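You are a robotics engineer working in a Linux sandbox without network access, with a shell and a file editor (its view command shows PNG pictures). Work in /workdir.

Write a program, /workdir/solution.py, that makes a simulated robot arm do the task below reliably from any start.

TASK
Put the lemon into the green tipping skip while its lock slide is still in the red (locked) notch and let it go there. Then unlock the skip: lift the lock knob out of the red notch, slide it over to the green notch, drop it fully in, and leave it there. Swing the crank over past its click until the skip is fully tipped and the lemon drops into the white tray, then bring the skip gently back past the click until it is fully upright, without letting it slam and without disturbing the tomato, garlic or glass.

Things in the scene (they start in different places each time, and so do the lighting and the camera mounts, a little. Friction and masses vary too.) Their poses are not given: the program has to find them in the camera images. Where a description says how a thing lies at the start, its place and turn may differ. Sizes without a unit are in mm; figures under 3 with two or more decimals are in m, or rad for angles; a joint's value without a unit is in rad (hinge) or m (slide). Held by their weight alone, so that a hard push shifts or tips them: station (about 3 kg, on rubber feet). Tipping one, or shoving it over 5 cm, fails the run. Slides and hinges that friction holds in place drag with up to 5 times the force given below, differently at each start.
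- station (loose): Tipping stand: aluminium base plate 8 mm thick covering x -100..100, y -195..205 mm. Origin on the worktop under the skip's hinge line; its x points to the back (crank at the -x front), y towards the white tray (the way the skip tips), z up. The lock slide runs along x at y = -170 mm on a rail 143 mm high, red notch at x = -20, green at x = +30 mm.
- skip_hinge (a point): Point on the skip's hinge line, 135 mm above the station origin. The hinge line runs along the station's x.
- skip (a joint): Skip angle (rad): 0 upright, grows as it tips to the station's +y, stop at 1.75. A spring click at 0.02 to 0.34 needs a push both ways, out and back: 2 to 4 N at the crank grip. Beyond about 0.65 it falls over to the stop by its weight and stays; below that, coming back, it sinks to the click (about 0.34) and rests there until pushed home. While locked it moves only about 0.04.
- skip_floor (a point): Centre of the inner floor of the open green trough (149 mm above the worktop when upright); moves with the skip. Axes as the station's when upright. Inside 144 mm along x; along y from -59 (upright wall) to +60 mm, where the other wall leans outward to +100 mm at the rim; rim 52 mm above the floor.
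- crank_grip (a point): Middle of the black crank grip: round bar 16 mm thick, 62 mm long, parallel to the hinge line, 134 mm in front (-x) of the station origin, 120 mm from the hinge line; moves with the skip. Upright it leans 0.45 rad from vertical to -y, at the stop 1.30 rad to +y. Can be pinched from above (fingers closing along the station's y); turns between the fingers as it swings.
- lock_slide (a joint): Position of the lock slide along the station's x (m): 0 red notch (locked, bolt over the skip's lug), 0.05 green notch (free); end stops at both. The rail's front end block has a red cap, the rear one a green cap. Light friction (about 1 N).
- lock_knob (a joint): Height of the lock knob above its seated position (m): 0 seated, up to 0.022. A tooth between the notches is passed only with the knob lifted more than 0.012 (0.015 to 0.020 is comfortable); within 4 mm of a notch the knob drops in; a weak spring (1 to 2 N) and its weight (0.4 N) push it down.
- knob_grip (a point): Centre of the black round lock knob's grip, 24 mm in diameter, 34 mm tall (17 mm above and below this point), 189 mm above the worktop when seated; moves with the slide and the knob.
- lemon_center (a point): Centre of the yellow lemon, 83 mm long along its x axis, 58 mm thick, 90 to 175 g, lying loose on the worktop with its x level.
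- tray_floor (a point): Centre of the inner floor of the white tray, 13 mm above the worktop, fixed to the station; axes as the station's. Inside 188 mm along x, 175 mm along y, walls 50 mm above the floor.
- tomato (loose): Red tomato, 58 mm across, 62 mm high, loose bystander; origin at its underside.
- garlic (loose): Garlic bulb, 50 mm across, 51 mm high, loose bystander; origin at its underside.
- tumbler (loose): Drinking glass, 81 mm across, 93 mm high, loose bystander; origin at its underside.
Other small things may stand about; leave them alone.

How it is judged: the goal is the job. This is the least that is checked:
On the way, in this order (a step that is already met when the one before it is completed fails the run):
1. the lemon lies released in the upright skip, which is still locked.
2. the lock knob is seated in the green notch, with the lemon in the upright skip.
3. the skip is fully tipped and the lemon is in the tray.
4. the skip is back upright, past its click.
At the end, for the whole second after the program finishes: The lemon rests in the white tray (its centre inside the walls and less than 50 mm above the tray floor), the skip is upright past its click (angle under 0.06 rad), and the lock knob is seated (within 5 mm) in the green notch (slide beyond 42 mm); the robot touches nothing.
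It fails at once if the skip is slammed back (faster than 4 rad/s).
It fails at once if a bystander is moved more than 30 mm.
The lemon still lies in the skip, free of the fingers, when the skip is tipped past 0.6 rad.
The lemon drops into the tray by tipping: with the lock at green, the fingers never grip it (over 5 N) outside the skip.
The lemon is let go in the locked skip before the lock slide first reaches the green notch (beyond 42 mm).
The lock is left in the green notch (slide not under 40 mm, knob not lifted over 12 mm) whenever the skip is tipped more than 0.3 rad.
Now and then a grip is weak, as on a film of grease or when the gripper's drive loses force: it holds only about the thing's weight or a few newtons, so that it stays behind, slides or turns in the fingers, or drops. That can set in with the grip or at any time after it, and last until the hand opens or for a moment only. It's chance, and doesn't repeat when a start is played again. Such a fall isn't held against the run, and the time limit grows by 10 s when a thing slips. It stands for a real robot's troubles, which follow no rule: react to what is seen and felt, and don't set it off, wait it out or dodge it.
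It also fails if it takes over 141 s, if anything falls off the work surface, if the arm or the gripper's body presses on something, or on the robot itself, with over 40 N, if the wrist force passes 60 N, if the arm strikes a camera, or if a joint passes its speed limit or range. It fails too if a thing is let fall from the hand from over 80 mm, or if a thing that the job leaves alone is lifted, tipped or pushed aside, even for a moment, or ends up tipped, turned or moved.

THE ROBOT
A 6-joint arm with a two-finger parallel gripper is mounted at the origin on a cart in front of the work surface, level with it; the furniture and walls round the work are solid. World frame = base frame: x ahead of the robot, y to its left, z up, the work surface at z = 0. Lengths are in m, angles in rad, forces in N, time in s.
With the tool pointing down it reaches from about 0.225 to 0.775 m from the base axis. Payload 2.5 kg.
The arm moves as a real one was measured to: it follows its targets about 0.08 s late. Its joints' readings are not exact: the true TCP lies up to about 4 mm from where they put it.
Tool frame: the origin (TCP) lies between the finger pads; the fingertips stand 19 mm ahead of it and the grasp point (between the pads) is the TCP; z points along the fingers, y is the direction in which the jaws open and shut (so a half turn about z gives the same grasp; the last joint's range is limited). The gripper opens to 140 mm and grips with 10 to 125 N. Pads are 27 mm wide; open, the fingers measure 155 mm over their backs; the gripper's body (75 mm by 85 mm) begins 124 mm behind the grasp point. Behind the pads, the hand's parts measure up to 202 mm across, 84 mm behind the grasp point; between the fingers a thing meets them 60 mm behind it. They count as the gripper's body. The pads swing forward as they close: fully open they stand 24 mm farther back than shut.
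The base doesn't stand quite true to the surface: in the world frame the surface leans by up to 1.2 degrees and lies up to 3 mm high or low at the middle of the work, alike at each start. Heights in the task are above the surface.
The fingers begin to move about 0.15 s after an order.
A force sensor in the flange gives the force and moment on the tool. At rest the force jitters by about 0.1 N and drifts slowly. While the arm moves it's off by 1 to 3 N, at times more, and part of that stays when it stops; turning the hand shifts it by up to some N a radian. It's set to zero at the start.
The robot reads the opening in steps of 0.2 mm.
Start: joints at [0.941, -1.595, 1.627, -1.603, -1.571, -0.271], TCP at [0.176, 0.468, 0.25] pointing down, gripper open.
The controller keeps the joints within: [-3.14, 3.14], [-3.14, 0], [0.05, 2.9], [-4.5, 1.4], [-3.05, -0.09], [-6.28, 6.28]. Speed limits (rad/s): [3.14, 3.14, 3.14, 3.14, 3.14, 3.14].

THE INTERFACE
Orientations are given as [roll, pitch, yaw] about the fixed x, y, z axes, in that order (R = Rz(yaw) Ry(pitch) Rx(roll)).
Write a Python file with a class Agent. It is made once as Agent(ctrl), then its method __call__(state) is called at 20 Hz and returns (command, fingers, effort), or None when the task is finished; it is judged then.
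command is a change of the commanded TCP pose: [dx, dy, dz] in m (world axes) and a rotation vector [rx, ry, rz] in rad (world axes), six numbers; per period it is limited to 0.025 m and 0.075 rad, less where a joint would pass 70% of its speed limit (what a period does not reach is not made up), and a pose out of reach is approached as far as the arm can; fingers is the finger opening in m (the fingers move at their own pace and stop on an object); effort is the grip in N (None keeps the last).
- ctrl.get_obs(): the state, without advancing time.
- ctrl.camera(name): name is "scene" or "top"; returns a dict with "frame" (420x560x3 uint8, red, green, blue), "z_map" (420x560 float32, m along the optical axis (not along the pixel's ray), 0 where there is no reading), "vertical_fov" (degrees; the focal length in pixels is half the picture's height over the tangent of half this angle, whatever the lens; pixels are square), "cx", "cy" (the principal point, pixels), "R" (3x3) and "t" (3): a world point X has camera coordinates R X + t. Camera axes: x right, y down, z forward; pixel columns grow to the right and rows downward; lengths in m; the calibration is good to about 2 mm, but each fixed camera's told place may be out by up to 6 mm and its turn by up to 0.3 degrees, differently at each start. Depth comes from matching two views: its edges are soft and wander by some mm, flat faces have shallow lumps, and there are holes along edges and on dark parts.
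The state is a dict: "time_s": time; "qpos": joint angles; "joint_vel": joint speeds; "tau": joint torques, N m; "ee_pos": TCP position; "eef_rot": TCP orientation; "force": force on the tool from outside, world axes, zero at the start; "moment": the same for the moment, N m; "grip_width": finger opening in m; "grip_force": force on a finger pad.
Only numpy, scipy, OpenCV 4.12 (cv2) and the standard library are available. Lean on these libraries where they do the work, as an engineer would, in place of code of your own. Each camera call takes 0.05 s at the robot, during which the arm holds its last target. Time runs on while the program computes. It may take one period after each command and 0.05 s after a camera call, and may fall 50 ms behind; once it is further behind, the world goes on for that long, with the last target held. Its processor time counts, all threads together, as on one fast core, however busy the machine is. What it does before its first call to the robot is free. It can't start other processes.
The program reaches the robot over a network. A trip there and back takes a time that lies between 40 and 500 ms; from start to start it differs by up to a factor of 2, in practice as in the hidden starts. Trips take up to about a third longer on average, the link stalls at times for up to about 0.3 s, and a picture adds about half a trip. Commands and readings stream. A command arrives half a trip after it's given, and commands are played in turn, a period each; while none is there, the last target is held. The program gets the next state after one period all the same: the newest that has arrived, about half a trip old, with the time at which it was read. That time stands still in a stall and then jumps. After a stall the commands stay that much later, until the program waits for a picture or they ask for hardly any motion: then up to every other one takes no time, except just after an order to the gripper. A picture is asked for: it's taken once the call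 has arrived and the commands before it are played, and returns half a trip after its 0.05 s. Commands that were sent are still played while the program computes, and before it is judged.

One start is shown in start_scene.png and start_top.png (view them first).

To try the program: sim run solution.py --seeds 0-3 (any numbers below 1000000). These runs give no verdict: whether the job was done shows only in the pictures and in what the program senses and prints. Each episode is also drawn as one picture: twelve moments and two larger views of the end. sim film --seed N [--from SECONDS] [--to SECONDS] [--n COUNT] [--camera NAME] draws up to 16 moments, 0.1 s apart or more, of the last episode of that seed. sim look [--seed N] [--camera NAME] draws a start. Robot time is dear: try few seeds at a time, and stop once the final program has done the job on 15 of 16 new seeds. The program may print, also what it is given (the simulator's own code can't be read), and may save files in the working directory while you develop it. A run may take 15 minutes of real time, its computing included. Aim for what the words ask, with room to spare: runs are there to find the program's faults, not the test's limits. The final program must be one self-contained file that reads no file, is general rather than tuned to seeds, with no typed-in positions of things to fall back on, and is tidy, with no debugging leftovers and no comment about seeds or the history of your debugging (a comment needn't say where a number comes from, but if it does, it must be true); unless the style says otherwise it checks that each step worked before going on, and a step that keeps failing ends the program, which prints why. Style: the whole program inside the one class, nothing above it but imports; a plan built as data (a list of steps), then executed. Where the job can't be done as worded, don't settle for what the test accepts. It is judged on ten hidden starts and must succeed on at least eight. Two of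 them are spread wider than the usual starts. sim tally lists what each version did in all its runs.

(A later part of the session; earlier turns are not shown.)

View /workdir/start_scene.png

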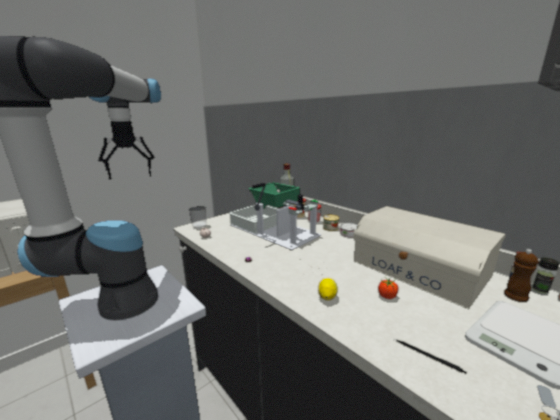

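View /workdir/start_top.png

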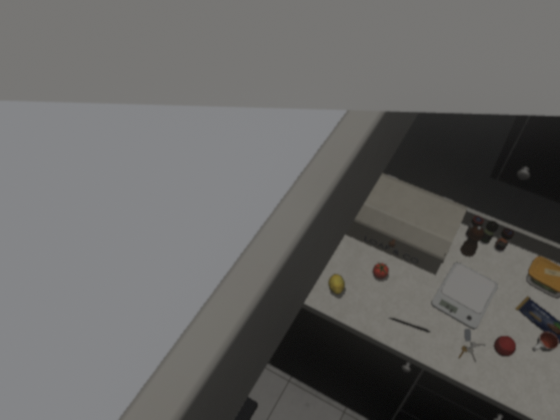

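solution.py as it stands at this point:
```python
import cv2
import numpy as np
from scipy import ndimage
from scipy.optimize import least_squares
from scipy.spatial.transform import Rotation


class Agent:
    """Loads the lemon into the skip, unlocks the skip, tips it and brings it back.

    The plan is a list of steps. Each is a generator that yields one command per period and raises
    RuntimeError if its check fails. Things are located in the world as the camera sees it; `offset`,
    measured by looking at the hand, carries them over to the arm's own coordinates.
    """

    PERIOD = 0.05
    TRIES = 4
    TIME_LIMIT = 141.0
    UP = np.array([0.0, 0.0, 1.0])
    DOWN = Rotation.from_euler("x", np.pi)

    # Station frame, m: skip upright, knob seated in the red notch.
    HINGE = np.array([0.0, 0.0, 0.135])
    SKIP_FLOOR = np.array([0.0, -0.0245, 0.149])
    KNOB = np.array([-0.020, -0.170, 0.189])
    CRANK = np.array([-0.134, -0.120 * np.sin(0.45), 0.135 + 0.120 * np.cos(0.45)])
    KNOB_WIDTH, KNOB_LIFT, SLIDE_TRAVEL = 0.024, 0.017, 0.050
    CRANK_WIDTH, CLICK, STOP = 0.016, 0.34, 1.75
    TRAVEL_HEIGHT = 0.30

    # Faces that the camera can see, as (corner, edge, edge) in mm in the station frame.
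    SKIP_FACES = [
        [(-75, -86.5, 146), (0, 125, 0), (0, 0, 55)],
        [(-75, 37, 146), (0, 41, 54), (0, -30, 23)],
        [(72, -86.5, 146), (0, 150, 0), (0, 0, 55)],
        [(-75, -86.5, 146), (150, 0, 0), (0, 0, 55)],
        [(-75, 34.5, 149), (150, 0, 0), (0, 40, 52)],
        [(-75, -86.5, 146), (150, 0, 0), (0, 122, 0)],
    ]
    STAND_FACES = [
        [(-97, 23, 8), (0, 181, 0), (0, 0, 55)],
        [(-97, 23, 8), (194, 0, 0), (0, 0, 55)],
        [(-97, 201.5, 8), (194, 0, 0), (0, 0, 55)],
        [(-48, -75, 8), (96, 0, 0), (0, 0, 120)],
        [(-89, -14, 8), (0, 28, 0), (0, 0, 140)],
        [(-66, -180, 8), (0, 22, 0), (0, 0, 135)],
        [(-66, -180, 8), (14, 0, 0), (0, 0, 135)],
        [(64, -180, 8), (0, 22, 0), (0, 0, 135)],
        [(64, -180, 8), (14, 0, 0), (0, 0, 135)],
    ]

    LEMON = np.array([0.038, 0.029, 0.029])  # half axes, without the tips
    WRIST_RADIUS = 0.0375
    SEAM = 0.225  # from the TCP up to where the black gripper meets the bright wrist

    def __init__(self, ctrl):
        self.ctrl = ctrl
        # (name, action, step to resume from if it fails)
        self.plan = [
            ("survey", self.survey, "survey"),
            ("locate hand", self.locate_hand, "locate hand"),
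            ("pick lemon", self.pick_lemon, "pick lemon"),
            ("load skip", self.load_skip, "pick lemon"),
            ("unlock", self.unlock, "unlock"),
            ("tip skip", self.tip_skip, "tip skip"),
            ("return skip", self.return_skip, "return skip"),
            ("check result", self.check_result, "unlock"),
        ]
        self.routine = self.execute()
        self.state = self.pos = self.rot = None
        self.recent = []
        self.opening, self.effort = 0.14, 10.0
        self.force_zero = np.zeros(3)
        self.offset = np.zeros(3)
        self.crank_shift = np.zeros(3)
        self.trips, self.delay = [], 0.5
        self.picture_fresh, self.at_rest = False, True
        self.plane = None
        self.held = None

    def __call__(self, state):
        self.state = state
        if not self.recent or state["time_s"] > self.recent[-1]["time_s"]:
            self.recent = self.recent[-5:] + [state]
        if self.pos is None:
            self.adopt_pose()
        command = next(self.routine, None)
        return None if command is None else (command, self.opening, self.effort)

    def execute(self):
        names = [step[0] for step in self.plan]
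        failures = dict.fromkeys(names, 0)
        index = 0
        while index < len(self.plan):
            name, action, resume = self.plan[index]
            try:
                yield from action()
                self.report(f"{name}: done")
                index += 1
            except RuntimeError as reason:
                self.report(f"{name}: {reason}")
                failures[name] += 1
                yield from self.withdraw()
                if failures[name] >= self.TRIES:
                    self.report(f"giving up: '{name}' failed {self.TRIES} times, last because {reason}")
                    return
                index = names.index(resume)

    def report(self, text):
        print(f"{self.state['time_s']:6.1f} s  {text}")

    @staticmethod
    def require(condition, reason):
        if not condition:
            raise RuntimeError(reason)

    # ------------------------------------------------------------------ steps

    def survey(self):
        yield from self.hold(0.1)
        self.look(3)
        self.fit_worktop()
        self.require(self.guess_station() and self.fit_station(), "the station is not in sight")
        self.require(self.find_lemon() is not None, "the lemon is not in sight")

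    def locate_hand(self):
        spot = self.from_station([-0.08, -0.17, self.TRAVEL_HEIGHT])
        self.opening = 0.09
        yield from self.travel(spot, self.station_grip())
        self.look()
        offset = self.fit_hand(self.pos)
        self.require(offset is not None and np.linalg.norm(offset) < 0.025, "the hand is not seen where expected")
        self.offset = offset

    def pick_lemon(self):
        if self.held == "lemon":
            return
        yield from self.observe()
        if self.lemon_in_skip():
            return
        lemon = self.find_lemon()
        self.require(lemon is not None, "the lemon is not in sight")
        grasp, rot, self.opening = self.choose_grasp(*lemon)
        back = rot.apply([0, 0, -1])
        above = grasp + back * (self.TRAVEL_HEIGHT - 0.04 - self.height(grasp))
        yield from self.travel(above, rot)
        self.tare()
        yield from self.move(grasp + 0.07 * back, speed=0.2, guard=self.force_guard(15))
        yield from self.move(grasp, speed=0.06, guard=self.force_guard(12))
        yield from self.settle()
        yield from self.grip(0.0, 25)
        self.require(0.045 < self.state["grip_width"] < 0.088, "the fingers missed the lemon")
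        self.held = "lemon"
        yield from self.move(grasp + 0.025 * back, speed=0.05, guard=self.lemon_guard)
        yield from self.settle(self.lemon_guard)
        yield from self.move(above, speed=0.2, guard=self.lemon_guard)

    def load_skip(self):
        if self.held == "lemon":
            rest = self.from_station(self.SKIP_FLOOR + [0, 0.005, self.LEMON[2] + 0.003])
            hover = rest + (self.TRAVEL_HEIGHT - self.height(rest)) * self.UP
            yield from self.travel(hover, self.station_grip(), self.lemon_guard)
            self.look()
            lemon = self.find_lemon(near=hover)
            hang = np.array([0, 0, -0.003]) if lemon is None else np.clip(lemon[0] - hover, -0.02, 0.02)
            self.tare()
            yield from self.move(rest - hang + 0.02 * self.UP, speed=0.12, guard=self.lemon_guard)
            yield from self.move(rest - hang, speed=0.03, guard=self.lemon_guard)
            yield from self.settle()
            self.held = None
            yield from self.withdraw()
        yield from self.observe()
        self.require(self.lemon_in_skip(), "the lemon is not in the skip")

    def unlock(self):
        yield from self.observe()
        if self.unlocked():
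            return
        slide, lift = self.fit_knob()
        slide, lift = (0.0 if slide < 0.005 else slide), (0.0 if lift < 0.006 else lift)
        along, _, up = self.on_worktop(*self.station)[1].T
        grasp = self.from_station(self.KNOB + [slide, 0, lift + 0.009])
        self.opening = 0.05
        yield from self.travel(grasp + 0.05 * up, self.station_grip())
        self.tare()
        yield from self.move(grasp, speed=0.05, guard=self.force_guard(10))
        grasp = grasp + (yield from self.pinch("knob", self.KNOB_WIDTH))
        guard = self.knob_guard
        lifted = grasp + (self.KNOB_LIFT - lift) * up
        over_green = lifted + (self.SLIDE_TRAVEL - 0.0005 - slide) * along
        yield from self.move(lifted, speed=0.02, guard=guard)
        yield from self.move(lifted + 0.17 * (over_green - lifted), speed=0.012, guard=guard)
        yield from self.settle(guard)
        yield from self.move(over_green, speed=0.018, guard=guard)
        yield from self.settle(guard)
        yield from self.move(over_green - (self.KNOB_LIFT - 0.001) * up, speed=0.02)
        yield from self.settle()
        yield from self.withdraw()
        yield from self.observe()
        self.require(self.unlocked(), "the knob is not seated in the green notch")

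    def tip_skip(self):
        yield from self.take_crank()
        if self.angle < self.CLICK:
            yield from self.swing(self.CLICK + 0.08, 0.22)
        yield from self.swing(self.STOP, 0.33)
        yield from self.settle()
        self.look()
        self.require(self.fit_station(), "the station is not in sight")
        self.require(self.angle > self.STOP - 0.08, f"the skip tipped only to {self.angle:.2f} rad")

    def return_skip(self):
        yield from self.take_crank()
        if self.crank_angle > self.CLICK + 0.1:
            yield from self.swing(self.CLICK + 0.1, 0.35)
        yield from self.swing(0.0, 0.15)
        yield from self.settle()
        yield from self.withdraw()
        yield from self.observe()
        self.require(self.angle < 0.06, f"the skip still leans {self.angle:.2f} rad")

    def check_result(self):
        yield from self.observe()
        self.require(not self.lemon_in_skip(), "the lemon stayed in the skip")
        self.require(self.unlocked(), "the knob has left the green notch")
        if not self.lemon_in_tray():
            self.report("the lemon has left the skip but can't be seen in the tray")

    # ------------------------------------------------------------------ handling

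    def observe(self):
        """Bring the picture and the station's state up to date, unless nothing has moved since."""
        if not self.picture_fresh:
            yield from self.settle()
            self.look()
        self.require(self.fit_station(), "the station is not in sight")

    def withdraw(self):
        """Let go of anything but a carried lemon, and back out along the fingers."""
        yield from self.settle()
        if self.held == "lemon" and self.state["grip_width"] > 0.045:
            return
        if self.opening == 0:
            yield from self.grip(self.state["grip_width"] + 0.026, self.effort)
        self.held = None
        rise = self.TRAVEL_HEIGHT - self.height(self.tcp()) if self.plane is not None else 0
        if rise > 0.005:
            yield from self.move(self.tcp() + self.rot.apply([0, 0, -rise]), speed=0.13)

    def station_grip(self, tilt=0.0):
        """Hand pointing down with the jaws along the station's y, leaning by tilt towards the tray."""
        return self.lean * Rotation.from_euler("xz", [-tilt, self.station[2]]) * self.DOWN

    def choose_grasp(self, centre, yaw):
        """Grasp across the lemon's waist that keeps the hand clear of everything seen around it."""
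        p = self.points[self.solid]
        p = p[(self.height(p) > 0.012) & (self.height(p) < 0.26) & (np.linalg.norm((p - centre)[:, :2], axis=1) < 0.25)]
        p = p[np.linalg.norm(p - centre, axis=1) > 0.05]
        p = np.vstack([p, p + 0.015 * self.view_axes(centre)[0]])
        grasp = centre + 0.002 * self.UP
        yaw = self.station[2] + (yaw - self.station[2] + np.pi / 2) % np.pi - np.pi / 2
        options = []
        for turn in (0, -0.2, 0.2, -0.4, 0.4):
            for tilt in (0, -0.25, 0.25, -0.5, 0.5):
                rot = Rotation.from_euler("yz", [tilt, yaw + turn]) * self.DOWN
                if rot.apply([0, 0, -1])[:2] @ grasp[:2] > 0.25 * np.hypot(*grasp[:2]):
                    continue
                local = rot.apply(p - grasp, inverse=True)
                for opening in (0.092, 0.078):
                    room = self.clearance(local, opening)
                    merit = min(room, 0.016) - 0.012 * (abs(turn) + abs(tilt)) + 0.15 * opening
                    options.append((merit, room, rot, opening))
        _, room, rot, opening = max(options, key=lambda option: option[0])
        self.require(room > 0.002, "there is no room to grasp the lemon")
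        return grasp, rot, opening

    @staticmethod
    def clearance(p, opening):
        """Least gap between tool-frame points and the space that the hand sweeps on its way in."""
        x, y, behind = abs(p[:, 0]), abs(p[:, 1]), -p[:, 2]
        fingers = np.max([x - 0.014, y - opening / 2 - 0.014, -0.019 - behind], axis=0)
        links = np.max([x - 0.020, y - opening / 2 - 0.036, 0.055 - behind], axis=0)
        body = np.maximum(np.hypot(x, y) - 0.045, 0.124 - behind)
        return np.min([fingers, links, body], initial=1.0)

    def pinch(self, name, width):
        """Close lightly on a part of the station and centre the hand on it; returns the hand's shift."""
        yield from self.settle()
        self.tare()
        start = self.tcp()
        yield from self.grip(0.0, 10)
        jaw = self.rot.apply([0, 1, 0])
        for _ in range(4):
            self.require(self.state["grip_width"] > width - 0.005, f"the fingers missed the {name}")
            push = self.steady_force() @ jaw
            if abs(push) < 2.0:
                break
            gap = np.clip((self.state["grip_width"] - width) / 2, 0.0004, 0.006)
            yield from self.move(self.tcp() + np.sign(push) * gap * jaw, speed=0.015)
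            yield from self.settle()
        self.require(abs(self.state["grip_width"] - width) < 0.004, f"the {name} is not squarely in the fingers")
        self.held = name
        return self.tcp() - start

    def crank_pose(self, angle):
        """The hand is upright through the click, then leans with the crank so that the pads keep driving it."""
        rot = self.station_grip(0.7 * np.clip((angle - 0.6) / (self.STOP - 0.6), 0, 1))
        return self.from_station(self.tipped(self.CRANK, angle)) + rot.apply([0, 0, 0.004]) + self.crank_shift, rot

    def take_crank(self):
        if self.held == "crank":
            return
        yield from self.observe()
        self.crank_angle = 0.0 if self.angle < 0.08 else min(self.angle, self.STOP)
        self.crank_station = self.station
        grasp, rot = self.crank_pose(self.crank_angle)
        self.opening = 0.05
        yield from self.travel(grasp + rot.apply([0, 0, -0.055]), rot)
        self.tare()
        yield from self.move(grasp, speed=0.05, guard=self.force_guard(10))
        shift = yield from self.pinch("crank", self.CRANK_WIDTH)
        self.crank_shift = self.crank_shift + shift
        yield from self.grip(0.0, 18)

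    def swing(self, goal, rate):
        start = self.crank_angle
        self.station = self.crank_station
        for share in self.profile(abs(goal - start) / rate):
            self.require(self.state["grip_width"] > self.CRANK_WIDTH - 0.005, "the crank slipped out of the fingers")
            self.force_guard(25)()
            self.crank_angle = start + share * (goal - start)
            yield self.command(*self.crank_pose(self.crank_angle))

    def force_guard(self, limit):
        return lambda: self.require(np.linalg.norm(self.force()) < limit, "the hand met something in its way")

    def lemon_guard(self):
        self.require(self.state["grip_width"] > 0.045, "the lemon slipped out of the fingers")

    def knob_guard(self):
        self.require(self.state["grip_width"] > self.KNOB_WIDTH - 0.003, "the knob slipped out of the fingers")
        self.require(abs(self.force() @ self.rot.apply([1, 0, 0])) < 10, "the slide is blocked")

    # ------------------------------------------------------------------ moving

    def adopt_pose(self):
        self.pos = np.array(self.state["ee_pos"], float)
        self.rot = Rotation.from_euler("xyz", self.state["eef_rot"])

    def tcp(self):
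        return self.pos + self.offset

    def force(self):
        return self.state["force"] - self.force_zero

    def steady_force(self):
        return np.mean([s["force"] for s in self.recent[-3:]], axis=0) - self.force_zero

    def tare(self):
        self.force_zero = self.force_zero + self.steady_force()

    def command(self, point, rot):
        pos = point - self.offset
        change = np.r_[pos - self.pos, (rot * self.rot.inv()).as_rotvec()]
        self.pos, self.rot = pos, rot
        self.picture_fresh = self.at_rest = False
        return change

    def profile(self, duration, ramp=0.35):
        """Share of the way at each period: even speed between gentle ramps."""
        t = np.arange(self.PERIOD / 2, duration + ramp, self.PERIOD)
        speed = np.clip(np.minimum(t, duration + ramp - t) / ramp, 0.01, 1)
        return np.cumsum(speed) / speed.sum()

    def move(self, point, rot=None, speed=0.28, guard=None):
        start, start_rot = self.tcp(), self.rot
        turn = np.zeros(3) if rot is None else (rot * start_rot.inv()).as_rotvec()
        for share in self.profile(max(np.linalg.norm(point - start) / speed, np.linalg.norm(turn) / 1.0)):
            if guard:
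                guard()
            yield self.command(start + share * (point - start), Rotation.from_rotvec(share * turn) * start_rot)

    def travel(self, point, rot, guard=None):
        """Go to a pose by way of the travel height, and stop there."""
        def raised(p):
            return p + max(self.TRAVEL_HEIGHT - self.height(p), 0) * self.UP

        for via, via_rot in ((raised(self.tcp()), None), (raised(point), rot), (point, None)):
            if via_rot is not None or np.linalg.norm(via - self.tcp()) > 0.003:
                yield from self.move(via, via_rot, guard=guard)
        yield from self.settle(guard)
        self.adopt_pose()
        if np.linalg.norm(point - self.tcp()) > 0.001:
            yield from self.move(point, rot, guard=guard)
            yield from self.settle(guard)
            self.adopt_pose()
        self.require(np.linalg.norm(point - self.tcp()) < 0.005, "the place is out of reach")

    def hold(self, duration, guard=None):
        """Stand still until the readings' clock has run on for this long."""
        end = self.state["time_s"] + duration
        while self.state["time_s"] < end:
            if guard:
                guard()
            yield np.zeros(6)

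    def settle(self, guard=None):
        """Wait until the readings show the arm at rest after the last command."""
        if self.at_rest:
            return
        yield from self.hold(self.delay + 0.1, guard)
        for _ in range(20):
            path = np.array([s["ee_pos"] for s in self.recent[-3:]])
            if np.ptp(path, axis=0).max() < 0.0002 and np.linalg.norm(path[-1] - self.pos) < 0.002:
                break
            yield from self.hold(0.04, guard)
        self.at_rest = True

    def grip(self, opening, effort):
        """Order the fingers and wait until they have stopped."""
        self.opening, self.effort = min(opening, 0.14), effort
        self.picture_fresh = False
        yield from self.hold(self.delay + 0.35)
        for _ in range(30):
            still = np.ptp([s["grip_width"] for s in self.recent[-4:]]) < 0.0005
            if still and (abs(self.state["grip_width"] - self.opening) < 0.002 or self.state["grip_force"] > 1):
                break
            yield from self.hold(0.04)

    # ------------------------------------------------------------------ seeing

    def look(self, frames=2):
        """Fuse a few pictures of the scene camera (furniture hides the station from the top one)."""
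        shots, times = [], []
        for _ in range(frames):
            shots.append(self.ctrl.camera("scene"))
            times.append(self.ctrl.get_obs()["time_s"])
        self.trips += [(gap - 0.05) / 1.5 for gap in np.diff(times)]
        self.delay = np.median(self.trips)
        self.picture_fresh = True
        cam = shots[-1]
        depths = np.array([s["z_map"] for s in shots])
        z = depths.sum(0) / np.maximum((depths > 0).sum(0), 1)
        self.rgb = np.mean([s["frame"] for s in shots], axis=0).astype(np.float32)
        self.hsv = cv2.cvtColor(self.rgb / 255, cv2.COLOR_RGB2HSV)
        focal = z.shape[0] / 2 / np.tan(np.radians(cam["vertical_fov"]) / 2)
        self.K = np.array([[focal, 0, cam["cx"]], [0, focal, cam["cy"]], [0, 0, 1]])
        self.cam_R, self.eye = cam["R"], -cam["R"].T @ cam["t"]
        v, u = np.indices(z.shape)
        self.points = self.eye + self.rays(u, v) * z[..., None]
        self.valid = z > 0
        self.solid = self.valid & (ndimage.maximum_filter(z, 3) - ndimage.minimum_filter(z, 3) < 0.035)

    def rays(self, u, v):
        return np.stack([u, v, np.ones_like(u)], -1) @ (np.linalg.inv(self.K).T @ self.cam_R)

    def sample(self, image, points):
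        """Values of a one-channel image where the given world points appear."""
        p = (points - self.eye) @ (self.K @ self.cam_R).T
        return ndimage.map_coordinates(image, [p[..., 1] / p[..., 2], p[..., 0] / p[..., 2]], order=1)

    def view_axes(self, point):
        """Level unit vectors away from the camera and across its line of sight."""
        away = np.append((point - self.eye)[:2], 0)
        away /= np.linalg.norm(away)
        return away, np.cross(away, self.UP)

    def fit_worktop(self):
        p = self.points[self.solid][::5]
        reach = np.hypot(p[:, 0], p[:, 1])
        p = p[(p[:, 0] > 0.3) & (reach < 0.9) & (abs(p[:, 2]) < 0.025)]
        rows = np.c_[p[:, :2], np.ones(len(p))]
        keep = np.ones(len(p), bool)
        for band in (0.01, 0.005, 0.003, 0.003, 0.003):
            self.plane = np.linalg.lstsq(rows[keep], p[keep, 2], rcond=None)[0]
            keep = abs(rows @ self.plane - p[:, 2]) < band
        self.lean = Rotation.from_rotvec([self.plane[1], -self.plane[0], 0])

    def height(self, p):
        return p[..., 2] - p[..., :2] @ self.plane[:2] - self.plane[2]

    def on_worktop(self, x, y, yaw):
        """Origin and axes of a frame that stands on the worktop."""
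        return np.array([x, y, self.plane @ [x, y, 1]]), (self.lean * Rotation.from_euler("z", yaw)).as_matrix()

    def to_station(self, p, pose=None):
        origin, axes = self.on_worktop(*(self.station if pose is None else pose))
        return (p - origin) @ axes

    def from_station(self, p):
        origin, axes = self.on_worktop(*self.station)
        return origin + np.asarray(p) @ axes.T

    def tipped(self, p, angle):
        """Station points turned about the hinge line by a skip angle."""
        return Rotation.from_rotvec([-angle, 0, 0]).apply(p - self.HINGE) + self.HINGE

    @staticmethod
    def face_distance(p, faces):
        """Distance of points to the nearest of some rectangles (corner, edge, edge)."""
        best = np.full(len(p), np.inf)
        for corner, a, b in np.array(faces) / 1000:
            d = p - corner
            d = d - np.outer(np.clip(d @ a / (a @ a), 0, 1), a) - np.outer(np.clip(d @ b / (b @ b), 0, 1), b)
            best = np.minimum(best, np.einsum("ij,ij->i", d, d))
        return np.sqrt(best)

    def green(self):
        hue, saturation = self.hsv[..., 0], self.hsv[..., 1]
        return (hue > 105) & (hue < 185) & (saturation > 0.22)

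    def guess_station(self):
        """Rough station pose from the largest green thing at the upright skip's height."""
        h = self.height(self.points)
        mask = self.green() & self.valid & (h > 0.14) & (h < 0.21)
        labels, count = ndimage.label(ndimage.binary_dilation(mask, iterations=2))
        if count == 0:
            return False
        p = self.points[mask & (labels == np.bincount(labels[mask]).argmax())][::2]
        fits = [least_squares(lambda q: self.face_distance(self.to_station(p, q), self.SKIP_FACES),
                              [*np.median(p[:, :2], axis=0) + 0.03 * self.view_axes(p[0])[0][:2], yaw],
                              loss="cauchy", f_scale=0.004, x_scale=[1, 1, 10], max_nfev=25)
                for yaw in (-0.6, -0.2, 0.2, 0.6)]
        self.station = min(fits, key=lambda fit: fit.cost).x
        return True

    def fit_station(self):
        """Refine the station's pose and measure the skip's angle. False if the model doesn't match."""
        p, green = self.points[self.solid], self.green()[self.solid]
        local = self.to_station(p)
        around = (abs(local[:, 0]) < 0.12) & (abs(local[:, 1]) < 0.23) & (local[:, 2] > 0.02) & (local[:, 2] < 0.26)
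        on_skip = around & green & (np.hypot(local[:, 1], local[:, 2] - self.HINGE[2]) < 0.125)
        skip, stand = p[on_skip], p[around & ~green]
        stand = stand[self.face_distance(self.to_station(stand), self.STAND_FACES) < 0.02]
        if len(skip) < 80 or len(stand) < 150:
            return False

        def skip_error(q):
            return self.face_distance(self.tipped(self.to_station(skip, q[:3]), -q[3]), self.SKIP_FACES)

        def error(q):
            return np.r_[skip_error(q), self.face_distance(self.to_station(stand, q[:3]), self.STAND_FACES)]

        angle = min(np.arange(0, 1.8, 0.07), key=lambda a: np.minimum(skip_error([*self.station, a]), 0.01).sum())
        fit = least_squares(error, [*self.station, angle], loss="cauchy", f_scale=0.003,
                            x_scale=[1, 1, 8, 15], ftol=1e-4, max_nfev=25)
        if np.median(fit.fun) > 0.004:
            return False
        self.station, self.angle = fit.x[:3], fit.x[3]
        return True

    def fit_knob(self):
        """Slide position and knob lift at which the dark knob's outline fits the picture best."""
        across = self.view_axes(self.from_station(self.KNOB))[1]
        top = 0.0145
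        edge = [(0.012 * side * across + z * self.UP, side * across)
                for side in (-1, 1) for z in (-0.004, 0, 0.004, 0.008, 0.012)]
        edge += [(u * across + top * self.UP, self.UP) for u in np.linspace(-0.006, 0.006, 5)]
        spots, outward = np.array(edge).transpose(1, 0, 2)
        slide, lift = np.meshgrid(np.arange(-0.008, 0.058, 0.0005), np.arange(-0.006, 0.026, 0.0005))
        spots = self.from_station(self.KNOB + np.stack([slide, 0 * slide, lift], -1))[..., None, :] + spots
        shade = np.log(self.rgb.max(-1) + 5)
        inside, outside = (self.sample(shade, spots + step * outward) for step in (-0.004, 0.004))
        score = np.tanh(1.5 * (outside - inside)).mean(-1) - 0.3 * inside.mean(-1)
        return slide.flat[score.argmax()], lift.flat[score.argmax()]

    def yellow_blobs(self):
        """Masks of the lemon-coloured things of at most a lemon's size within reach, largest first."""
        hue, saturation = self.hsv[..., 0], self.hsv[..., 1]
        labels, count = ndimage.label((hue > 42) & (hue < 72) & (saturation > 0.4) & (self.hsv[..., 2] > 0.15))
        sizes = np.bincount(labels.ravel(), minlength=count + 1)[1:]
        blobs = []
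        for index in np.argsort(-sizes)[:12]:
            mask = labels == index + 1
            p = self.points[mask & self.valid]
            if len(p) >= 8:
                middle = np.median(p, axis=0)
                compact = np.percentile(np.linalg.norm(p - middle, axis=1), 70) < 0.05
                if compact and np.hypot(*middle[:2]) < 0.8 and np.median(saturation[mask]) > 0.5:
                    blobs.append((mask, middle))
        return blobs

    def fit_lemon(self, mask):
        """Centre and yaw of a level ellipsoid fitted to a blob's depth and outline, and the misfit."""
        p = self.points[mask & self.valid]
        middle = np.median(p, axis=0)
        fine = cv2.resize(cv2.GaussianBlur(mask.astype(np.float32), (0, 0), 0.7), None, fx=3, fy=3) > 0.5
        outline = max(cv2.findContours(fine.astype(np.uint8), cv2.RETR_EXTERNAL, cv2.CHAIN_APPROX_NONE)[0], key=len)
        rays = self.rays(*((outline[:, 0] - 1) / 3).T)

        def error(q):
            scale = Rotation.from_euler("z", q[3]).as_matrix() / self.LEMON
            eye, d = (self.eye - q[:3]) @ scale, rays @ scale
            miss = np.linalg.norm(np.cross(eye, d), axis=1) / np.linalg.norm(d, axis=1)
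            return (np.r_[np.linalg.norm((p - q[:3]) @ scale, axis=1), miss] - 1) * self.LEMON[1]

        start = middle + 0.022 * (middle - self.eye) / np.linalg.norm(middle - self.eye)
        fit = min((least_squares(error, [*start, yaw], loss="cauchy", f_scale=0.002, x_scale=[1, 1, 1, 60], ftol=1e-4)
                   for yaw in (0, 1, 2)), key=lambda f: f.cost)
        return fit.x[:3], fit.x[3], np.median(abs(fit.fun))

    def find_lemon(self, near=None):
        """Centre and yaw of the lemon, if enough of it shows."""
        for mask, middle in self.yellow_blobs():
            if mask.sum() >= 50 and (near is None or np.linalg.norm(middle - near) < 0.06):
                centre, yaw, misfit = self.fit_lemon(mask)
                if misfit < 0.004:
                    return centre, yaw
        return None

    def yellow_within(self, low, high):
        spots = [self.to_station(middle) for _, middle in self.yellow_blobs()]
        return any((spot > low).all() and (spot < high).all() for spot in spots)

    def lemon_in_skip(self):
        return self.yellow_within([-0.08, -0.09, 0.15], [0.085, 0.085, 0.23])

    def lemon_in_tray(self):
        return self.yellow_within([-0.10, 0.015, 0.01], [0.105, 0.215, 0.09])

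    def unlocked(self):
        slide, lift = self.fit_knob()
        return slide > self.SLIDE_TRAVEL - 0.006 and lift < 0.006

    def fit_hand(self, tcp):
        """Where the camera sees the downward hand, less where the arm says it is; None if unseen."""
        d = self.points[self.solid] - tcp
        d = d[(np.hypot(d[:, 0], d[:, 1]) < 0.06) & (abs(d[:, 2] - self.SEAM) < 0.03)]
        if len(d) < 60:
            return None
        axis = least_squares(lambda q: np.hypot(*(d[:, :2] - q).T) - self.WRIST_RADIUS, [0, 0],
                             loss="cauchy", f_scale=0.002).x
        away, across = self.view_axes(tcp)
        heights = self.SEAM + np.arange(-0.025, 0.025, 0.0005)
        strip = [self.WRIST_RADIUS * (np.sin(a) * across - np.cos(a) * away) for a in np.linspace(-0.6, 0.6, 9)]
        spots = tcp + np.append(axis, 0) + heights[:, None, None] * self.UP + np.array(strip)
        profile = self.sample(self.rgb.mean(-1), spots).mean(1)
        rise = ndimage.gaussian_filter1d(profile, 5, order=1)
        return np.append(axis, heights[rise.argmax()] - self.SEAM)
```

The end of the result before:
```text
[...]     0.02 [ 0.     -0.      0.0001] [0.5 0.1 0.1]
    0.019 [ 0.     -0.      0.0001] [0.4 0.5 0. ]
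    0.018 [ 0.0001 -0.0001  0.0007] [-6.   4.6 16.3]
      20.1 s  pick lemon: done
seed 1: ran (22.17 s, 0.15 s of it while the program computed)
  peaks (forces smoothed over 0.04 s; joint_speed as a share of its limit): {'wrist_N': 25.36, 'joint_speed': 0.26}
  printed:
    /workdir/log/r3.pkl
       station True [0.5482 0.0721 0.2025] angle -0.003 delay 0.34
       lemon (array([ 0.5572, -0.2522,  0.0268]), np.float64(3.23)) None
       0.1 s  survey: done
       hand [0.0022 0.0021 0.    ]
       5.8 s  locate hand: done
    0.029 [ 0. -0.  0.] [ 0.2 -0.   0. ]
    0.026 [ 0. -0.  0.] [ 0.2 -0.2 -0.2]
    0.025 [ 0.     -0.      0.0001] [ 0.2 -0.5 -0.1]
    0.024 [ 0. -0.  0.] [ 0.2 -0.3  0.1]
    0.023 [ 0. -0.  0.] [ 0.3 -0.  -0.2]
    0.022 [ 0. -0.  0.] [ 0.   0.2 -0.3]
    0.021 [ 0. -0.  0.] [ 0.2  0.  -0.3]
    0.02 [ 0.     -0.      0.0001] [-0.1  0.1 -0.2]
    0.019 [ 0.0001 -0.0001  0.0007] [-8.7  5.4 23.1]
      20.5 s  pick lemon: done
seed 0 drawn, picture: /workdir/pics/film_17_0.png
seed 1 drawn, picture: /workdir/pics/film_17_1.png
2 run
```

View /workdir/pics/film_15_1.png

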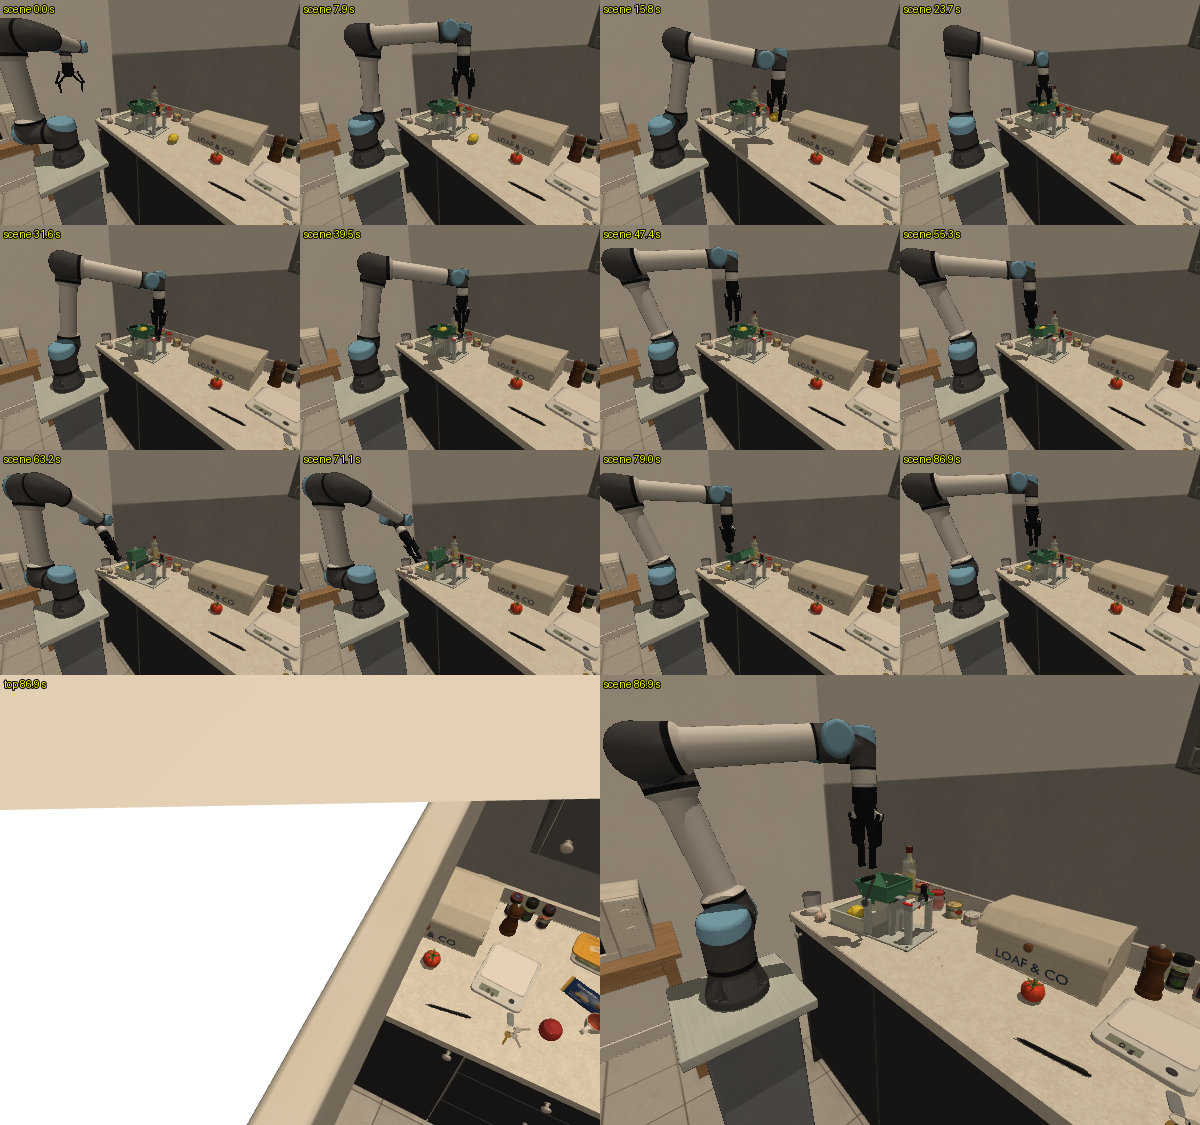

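```bash
cd /workdir; rm -f head.part steps.part see.part per.py; python3 - <<'E'
s=open('solution.py').read()
def rep(a,b,n=1):
    global s
    assert s.count(a)==n,(a,s.count(a)); s=s.replace(a,b)
def between(a,b,new):
    global s
    i=s.index(a);j=s.index(b,i); s=s[:i]+new+s[j:]
rep("    TRIES = 4\n    TIME_LIMIT = 141.0\n","    TRIES = 5\n")
rep("    WRIST_RADIUS = 0.0375\n","""    LEMON_SHUT = 0.048  # the fingers stop here, so they can't come down shut on a lemon that has dropped
    STIFFNESS = 5500.0  # N/m, of the fingers pressed sideways against the station
    WRIST_RADIUS = 0.0375
""")
rep('''self.tip_skip, "tip skip"),''','''self.tip_skip, "unlock"),''')
rep('''            ("check result", self.check_result, "unlock"),
''','''            ("check skip", self.check_skip, "unlock"),
            ("check tray", self.check_tray, "check tray"),
''')
rep("        self.held = None\n\n    def __call__","        self.held, self.squeezing = None, False\n\n    def __call__")
rep('''                yield from self.withdraw()
                if failures''','''                yield from self.withdraw()
                self.picture_fresh = False
                if failures''')
rep("        yield from self.hold(0.1)\n        self.look(3)","        yield from self.hold(0.05)\n        self.look(3)")
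between("        yield from self.travel(above, rot)\n","    def unlock(self)",'''        yield from self.travel(above, rot)
        self.look()
        again = self.find_lemon(near=lemon[0])
        self.require(again is not None and np.linalg.norm(again[0] - lemon[0]) < 0.008, "the lemon has moved")
        self.tare()
        yield from self.move(grasp + 0.06 * back, speed=0.2, guard=self.force_guard(15))
        yield from self.move(grasp, speed=0.05, guard=self.force_guard(12))
        yield from self.settle()
        yield from self.squeeze(16, self.LEMON_SHUT)
        self.require(self.lemon_in_hand(), "the fingers did not close on the lemon's waist")
        self.held = "lemon"
        yield from self.move(grasp + 0.025 * back, speed=0.05, guard=self.lemon_guard)
        yield from self.settle(self.lemon_guard)
        yield from self.move(above, speed=0.2, guard=self.lemon_guard)

    def load_skip(self):
        if self.held == "lemon":
            rest = self.from_station(self.SKIP_FLOOR + [0, 0.005, self.LEMON[2] + 0.003])
            hover = rest + (self.TRAVEL_HEIGHT - self.height(rest)) * self.UP
            yield from self.travel(hover, self.station_grip(), self.lemon_guard)
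            self.look()
            lemon = self.find_lemon(near=hover)
            hang = 0.005 if lemon is None else np.clip(hover[2] - lemon[0][2], 0.0, 0.02)
            self.tare()
            yield from self.move(rest + 0.045 * self.UP, speed=0.12, guard=self.lemon_guard)
            yield from self.settle(self.lemon_guard)
            for command in self.move(rest + hang * self.UP, speed=0.025, guard=self.lemon_guard):
                if self.force()[2] > 7:
                    break
                yield command
            self.held = None
            yield from self.withdraw()
        yield from self.observe()
        self.require(self.lemon_in_skip(), "the lemon is not in the skip")

''')
rep('''            for command in self.move(rest + hang * self.UP, speed=0.025, guard=self.lemon_guard):
                if self.force()[2] > 7:
                    break
                yield command
''','''            for command in self.move(rest + hang * self.UP, speed=0.025, guard=self.lemon_guard):
                yield command
                if self.force()[2] > 7:
                    break
''')
rep("lifted + 0.17 * (over_green - lifted)","lifted + 0.16 * (over_green - lifted)")
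between("    def tip_skip","    # ------------------------------------------------------------------ handling",'''    def tip_skip(self):
        yield from self.take_crank()
        if self.crank_angle < self.CLICK:
            yield from self.swing(self.CLICK + 0.08, 0.22)
        yield from self.swing(self.STOP - 0.04, 0.33)
        yield from self.feel_stop(+1)
        yield from self.observe()
        self.require(self.angle > self.STOP - 0.08, f"the skip tipped only to {self.angle:.2f} rad")

    def return_skip(self):
        yield from self.take_crank()
        if self.crank_angle > self.CLICK + 0.1:
            yield from self.swing(self.CLICK + 0.1, 0.35)
        yield from self.swing(0.03, 0.15)
        yield from self.feel_stop(-1)
        yield from self.withdraw()
        yield from self.observe()
        self.require(self.angle < 0.06, f"the skip still leans {self.angle:.2f} rad")

    def check_skip(self):
        yield from self.observe()
        self.require(not self.lemon_in_skip(), "the lemon stayed in the skip")
        self.require(self.unlocked(), "the knob has left the green notch")

    def check_tray(self):
        yield from self.observe()
        self.require(self.lemon_in_tray(), "the lemon is not seen in the tray")

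''')
between("    def observe","    def station_grip",'''    def observe(self):
        """Take a picture unless nothing has moved since the last, and update the station's state."""
        if not self.picture_fresh:
            yield from self.settle()
            self.look()
        self.require(self.fit_station(), "the station is not in sight")

    def withdraw(self):
        """Let go of anything but a carried lemon, and back out along the fingers."""
        yield from self.settle()
        if self.held == "lemon" and self.lemon_in_hand():
            return
        if self.squeezing:
            yield from self.release(0.02)
        self.held = None
        rise = self.TRAVEL_HEIGHT - self.height(self.tcp())
        if rise > 0.005:
            yield from self.move(self.tcp() + self.rot.apply([0, 0, -rise]), speed=0.13)

''')
rep("        self.plane = None\n","        self.plane = np.zeros(3)\n")
between("        yield from self.grip(0.0, 10)","        self.require(abs(self.state[\"grip_width\"] - width)",'''        yield from self.squeeze(10)
        jaw = self.rot.apply([0, 1, 0])
        for _ in range(3):
            self.require(self.state["grip_width"] > width - 0.005, f"the fingers missed the {name}")
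            push = self.steady_force() @ jaw
            if abs(push) < 2.0:
                break
            gap = np.clip((self.state["grip_width"] - width) / 2, 0, 0.008)
            yield from self.move(self.tcp() + (push / self.STIFFNESS + np.sign(push) * gap) * jaw, speed=0.015)
            yield from self.settle()
''')
between("        yield from self.grip(0.0, 18)","    def force_guard",'''        self.effort = 14

    def swing(self, goal, rate):
        """Turn the crank to an angle. If the grip goes slack, stop and renew it with the bar still caged."""
        self.station = self.crank_station
        for _ in range(self.TRIES):
            start = self.crank_angle
            for share in self.profile(abs(goal - start) / rate):
                width = self.state["grip_width"]
                self.require(width > self.CRANK_WIDTH - 0.005, "the crank slipped out of the fingers")
                self.require(np.linalg.norm(self.force()) < 30, "the crank is blocked")
                if width > self.CRANK_WIDTH + 0.003 or max(s["grip_force"] for s in self.recent[-3:]) < 5:
                    break
                self.crank_angle = start + share * (goal - start)
                yield self.command(*self.crank_pose(self.crank_angle))
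            else:
                return
            self.report("the grip on the crank is slack; gripping again")
            yield from self.settle()
            yield from self.release(0.005)
            yield from self.squeeze(self.effort)
        raise RuntimeError("the fingers can't hold the crank")

    def feel_stop(self, direction):
        """Ease the crank on in small steps until the skip's end stop is felt."""
        yield from self.settle()
        self.tare()
        for _ in range(7):
            before = self.tcp()
            yield from self.swing(self.crank_angle + 0.011 * direction, 0.3)
            yield from self.settle()
            step = self.tcp() - before
            if self.steady_force() @ step / np.linalg.norm(step) < -3.5:
                return

''')
between("    def lemon_guard","    def knob_guard",'''    def lemon_in_hand(self):
        return self.LEMON_SHUT + 0.003 < self.state["grip_width"] < 0.074

    def lemon_guard(self):
        self.require(self.lemon_in_hand(), "the lemon slipped out of the fingers")

''')
between("    def hold(self","    def settle",'''    def hold(self, duration, guard=None):
        """Stand still for this long, both by the commands sent and by the readings' clock."""
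        end, periods = self.state["time_s"] + duration, 0
        while self.state["time_s"] < end or periods * self.PERIOD < duration:
            if guard:
                guard()
            periods += 1
            yield np.zeros(6)

''')
rep("self.hold(self.delay + 0.1, guard)","self.hold(self.delay + 0.15, guard)")
between("    def grip(self","    # ------------------------------------------------------------------ seeing",'''    def squeeze(self, effort, shut=0.0):
        self.opening, self.effort, self.squeezing = shut, effort, True
        yield from self.await_fingers(lambda: self.state["grip_force"] > 0.5)

    def release(self, gap):
        self.opening, self.squeezing = min(self.state["grip_width"] + gap, 0.14), False
        yield from self.await_fingers(lambda: False)

    def await_fingers(self, stopped_by_contact):
        self.picture_fresh = False
        yield from self.hold(self.delay + 0.3)
        for _ in range(30):
            still = np.ptp([s["grip_width"] for s in self.recent[-4:]]) < 0.0005
            if still and (abs(self.state["grip_width"] - self.opening) < 0.001 or stopped_by_contact()):
                break
            yield from self.hold(0.04)

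''')
rep('''        yield from self.await_fingers(lambda: self.state["grip_force"] > 0.5)''','''        yield from self.await_fingers()''')
rep('''self.await_fingers(lambda: False)''','''self.await_fingers()''')
rep("def await_fingers(self, stopped_by_contact)","def await_fingers(self)")
rep('''            if still and (abs(self.state["grip_width"] - self.opening) < 0.001 or stopped_by_contact()):''','''            touching = self.squeezing and self.state["grip_force"] > 0.5
            if still and (touching or abs(self.state["grip_width"] - self.opening) < 0.001):''')
rep('''            times.append(self.ctrl.get_obs()["time_s"])
''','''            self.state = self.ctrl.get_obs()
            times.append(self.state["time_s"])
''')
rep('''    def unlocked(self):
''','''    def unlocked(self):
        if self.angle > 0.15:
            return True
''')
open('solution.py','w').write(s)
E
cat solution.py tail.py > dev.py; sim run dev.py --seeds 2-5
```

```text
seed 2: ran (83.85 s, 0.76 s of it while the program computed)
  peaks (forces smoothed over 0.04 s; joint_speed as a share of its limit): {'wrist_N': 13.72, 'joint_speed': 0.44}
  printed:
    /workdir/log/r4.pkl
       station True [ 0.6337 -0.0267 -0.1739] angle -0.006 delay 0.42
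       lemon (array([ 0.4166, -0.1622,  0.0256]), np.float64(0.58)) None
       2.2 s  survey: done
       hand [-0.0033  0.0062  0.0005]
       7.9 s  locate hand: done
       station True [ 0.6334 -0.0266 -0.1728] angle -0.006 delay 0.42
       yellow [(235, array([-0.202, -0.192,  0.042])), (9, array([-0.021, -0.412,  0.046]))]
       lemon (array([ 0.4166, -0.1623,  0.0255]), np.float64(0.61)) None
       grasp [3.14 0.   0.61] 0.092
       lemon (array([ 0.4164, -0.1622,  0.0261]), np.float64(0.6)) [-0.0002  0.0001  0.0006]
      19.0 s  pick lemon: done
       lemon (array([ 0.6259, -0.0353,  0.2975]), np.float64(1.02)) [-0.0031  0.0093  0.0008]
       station True [ 0.6338 -0.0268 -0.1741] angle -0.003 delay 0.42
       yellow [(112, array([-0.009, -0.027,  0.196])), (14, array([-0.019, -0.41 ,  0.046]))]
      31.5 s  load skip: done
       station True [ 0.6338 -0.0268 -0.1741] angle -0.003 delay 0.42
       knob [ 0.     -0.0035]
       knob [ 0.     -0.0035]
       pinch [0. 0. 0.] 0.02323 [-0.4 -0.1  0.8]
       station True [ 0.6333 -0.0271 -0.172 ] angle 0.005 delay 0.42
       knob [ 0.049 -0.003]
      48.9 s  unlock: done
       station True [ 0.6333 -0.0271 -0.172 ] angle 0.005 delay 0.42
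       pinch [ 0.0002  0.001  -0.    ] 0.01518 [-0.5  0.4  1.3]
       station True [ 0.6336 -0.0268 -0.1717] angle 1.766 delay 0.42
      66.5 s  tip skip: done
       station True [ 0.6335 -0.0273 -0.1708] angle 0.003 delay 0.42
      82.1 s  return skip: done
       station True [ 0.6335 -0.0273 -0.1708] angle 0.003 delay 0.42
       yellow [(61, array([-0.047,  0.117,  0.056])), (9, array([-0.021, -0.411,  0.046]))]
       knob [ 0.0485 -0.002 ]
      82.1 s  check skip: done
       station True [ 0.6335 -0.0273 -0.1708] angle 0.003 delay 0.42
       yellow [(61, array([-0.047,  0.117,  0.056])), (9, array([-0.021, -0.411,  0.046]))]
      82.1 s  check tray: done
seed 3: ran (83.86 s, 0.64 s of it while the program computed)
  peaks (forces smoothed over 0.04 s; joint_speed as a share of its limit): {'wrist_N': 18.04, 'joint_speed': 0.45}
  printed:
    /workdir/log/r5.pkl
       station True [0.6231 0.1299 0.0431] angle -0.013 delay 0.38
       lemon (array([ 0.5199, -0.2854,  0.0278]), np.float64(0.83)) None
       2.0 s  survey: done
       hand [-0.0045  0.0066 -0.0025]
       7.1 s  locate hand: done
       station True [0.623  0.1299 0.0427] angle -0.019 delay 0.38
       yellow [(248, array([-0.14 , -0.425,  0.043])), (12, array([-0.053, -0.588,  0.045]))]
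       lemon (array([ 0.5191, -0.2847,  0.0279]), np.float64(0.88)) None
       grasp [3.14 0.   0.88] 0.092
       lemon (array([ 0.5216, -0.2865,  0.0287]), np.float64(0.66)) [ 0.0024 -0.0019  0.0007]
      17.8 s  pick lemon: done
       lemon (array([0.6252, 0.1159, 0.2914]), np.float64(0.93)) [ 0.0023  0.0029 -0.0024]
       station True [0.6229 0.1301 0.0436] angle -0.021 delay 0.38
       yellow [(67, array([-0.009, -0.034,  0.195])), (12, array([-0.052, -0.588,  0.045]))]
      30.2 s  load skip: done
       station True [0.6229 0.1301 0.0436] angle -0.021 delay 0.38
       knob [-0.001  -0.0005]
       knob [-0.001  -0.0005]
       pinch [-0.0002  0.0039 -0.0001] 0.02323 [-1.6  1.6  4.9]
       station True [0.623  0.13   0.0412] angle -0.013 delay 0.38
       knob [0.048 0.   ]
      48.8 s  unlock: done
       station True [0.623  0.13   0.0412] angle -0.013 delay 0.38
       pinch [-0.0001  0.0018 -0.    ] 0.01518 [0.2 0.7 2.7]
       station True [0.6234 0.1276 0.0482] angle 1.754 delay 0.38
      67.1 s  tip skip: done
       station True [0.6232 0.1278 0.0487] angle -0.000 delay 0.38
      82.2 s  return skip: done
       station True [0.6232 0.1279 0.0487] angle -0.000 delay 0.38
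       yellow [(52, array([-0.06,  0.12,  0.06])), (12, array([-0.056, -0.586,  0.045]))]
       knob [ 0.05  -0.001]
      82.2 s  check skip: done
       station True [0.6232 0.1279 0.0487] angle -0.000 delay 0.38
       yellow [(52, array([-0.06,  0.12,  0.06])), (12, array([-0.056, -0.586,  0.045]))]
      82.2 s  check tray: done
seed 4: ran (80.71 s, 0.75 s of it while the program computed)
  peaks (forces smoothed over 0.04 s; joint_speed as a share of its limit): {'wrist_N': 13.64, 'joint_speed': 0.47}
  printed:
    /workdir/log/r6.pkl
       station True [ 0.615   0.1258 -0.1785] angle 0.014 delay 0.36
       lemon (array([ 0.4596, -0.3149,  0.031 ]), np.float64(0.85)) None
       1.8 s  survey: done
       hand [-0.0046  0.0059  0.0025]
       6.8 s  locate hand: done
       station True [ 0.6151  0.1259 -0.1796] angle 0.006 delay 0.35
       yellow [(279, array([-0.091, -0.48 ,  0.044])), (14, array([ 0.043, -0.582,  0.045]))]
       lemon (array([ 0.461 , -0.3149,  0.0311]), np.float64(0.83)) None
       grasp [3.14 0.   0.83] 0.092
       lemon (array([ 0.4607, -0.315 ,  0.0315]), np.float64(0.81)) [-0.0003 -0.0001  0.0003]
      17.4 s  pick lemon: done
       lemon (array([0.609 , 0.1111, 0.2939]), np.float64(0.88)) [-0.0022  0.0022 -0.0024]
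       station True [ 0.6146  0.1264 -0.1772] angle 0.007 delay 0.34
       yellow [(72, array([-0.012, -0.036,  0.199]))]
      29.4 s  load skip: done
       station True [ 0.6146  0.1264 -0.1773] angle 0.007 delay 0.34
       knob [ 0.002  -0.0005]
       knob [ 0.002  -0.0005]
       pinch [ 0.0005  0.0029 -0.    ] 0.02323 [-1.1  1.6  4.4]
       station True [ 0.6151  0.1261 -0.1789] angle 0.005 delay 0.34
       knob [0.048  0.0005]
      47.4 s  unlock: done
       station True [ 0.6151  0.1261 -0.1789] angle 0.005 delay 0.34
       pinch [ 0.0002  0.0013 -0.    ] 0.01518 [-0.2  0.1  2.2]
       station True [ 0.6144  0.1246 -0.171 ] angle 1.766 delay 0.34
      64.3 s  tip skip: done
       station True [ 0.6145  0.1246 -0.1704] angle 0.009 delay 0.34
      79.0 s  return skip: done
       station True [ 0.6145  0.1246 -0.1704] angle 0.009 delay 0.34
       yellow [(53, array([-0.051,  0.129,  0.054])), (11, array([-0.013,  0.113,  0.04 ]))]
       knob [0.0475 0.0005]
      79.0 s  check skip: done
       station True [ 0.6145  0.1246 -0.1704] angle 0.009 delay 0.34
       yellow [(53, array([-0.051,  0.129,  0.054])), (11, array([-0.013,  0.113,  0.04 ]))]
      79.0 s  check tray: done
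seed 5: ran (87.95 s, 0.75 s of it while the program computed)
  peaks (forces smoothed over 0.04 s; joint_speed as a share of its limit): {'wrist_N': 15.29, 'joint_speed': 0.28}
  printed:
    /workdir/log/r7.pkl
       station True [ 0.6612  0.0151 -0.0836] angle 0.013 delay 0.45
       lemon (array([ 0.4686, -0.221 ,  0.0268]), np.float64(1.84)) None
       2.3 s  survey: done
       hand [ 0.0026  0.0077 -0.001 ]
       8.0 s  locate hand: done
       station True [ 0.6614  0.0152 -0.0841] angle 0.005 delay 0.43
       yellow [(312, array([-0.185, -0.268,  0.041])), (10, array([-0.061, -0.491,  0.047]))]
       lemon (array([ 0.4688, -0.222 ,  0.0264]), np.float64(-1.22)) None
       grasp [ 3.14  0.   -1.22] 0.092
       lemon (array([ 0.4691, -0.2208,  0.0271]), np.float64(1.73)) [0.0004 0.0012 0.0007]
      19.6 s  pick lemon: done
       lemon (array([0.6548, 0.0035, 0.2937]), np.float64(0.95)) [-0.0043  0.0053 -0.001 ]
       station True [ 0.6615  0.0153 -0.0852] angle 0.012 delay 0.46
       yellow [(104, array([-0.015, -0.034,  0.198])), (10, array([-0.059, -0.492,  0.047]))]
      32.5 s  load skip: done
       station True [ 0.6615  0.0153 -0.0852] angle 0.012 delay 0.46
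       knob [ 0.     -0.0045]
       knob [ 0.     -0.0045]
       pinch [ 0.0003  0.0031 -0.    ] 0.02323 [0.4 1.6 4. ]
       station True [ 0.6612  0.0149 -0.0831] angle 0.015 delay 0.46
       knob [0.0505 0.    ]
      52.1 s  unlock: done
       station True [ 0.6612  0.0149 -0.0831] angle 0.014 delay 0.46
       pinch [ 0.0001  0.0013 -0.    ] 0.01518 [1.5 0.4 1.4]
       station True [ 0.6612  0.0128 -0.075 ] angle 1.766 delay 0.45
      70.2 s  tip skip: done
       station True [ 0.661   0.0128 -0.0739] angle 0.000 delay 0.45
      86.1 s  return skip: done
       station True [ 0.661   0.0128 -0.0739] angle 0.000 delay 0.45
       yellow [(63, array([-0.06 ,  0.122,  0.057])), (8, array([-0.067, -0.488,  0.048]))]
       knob [ 0.049 -0.001]
      86.1 s  check skip: done
       station True [ 0.661   0.0128 -0.0739] angle 0.000 delay 0.45
       yellow [(63, array([-0.06 ,  0.122,  0.057])), (8, array([-0.067, -0.488,  0.048]))]
      86.1 s  check tray: done
seed 2 drawn, picture: /workdir/pics/film_21_2.png
seed 3 drawn, picture: /workdir/pics/film_21_3.png
seed 4 drawn, picture: /workdir/pics/film_21_4.png
seed 5 drawn, picture: /workdir/pics/film_21_5.png
4 run
```

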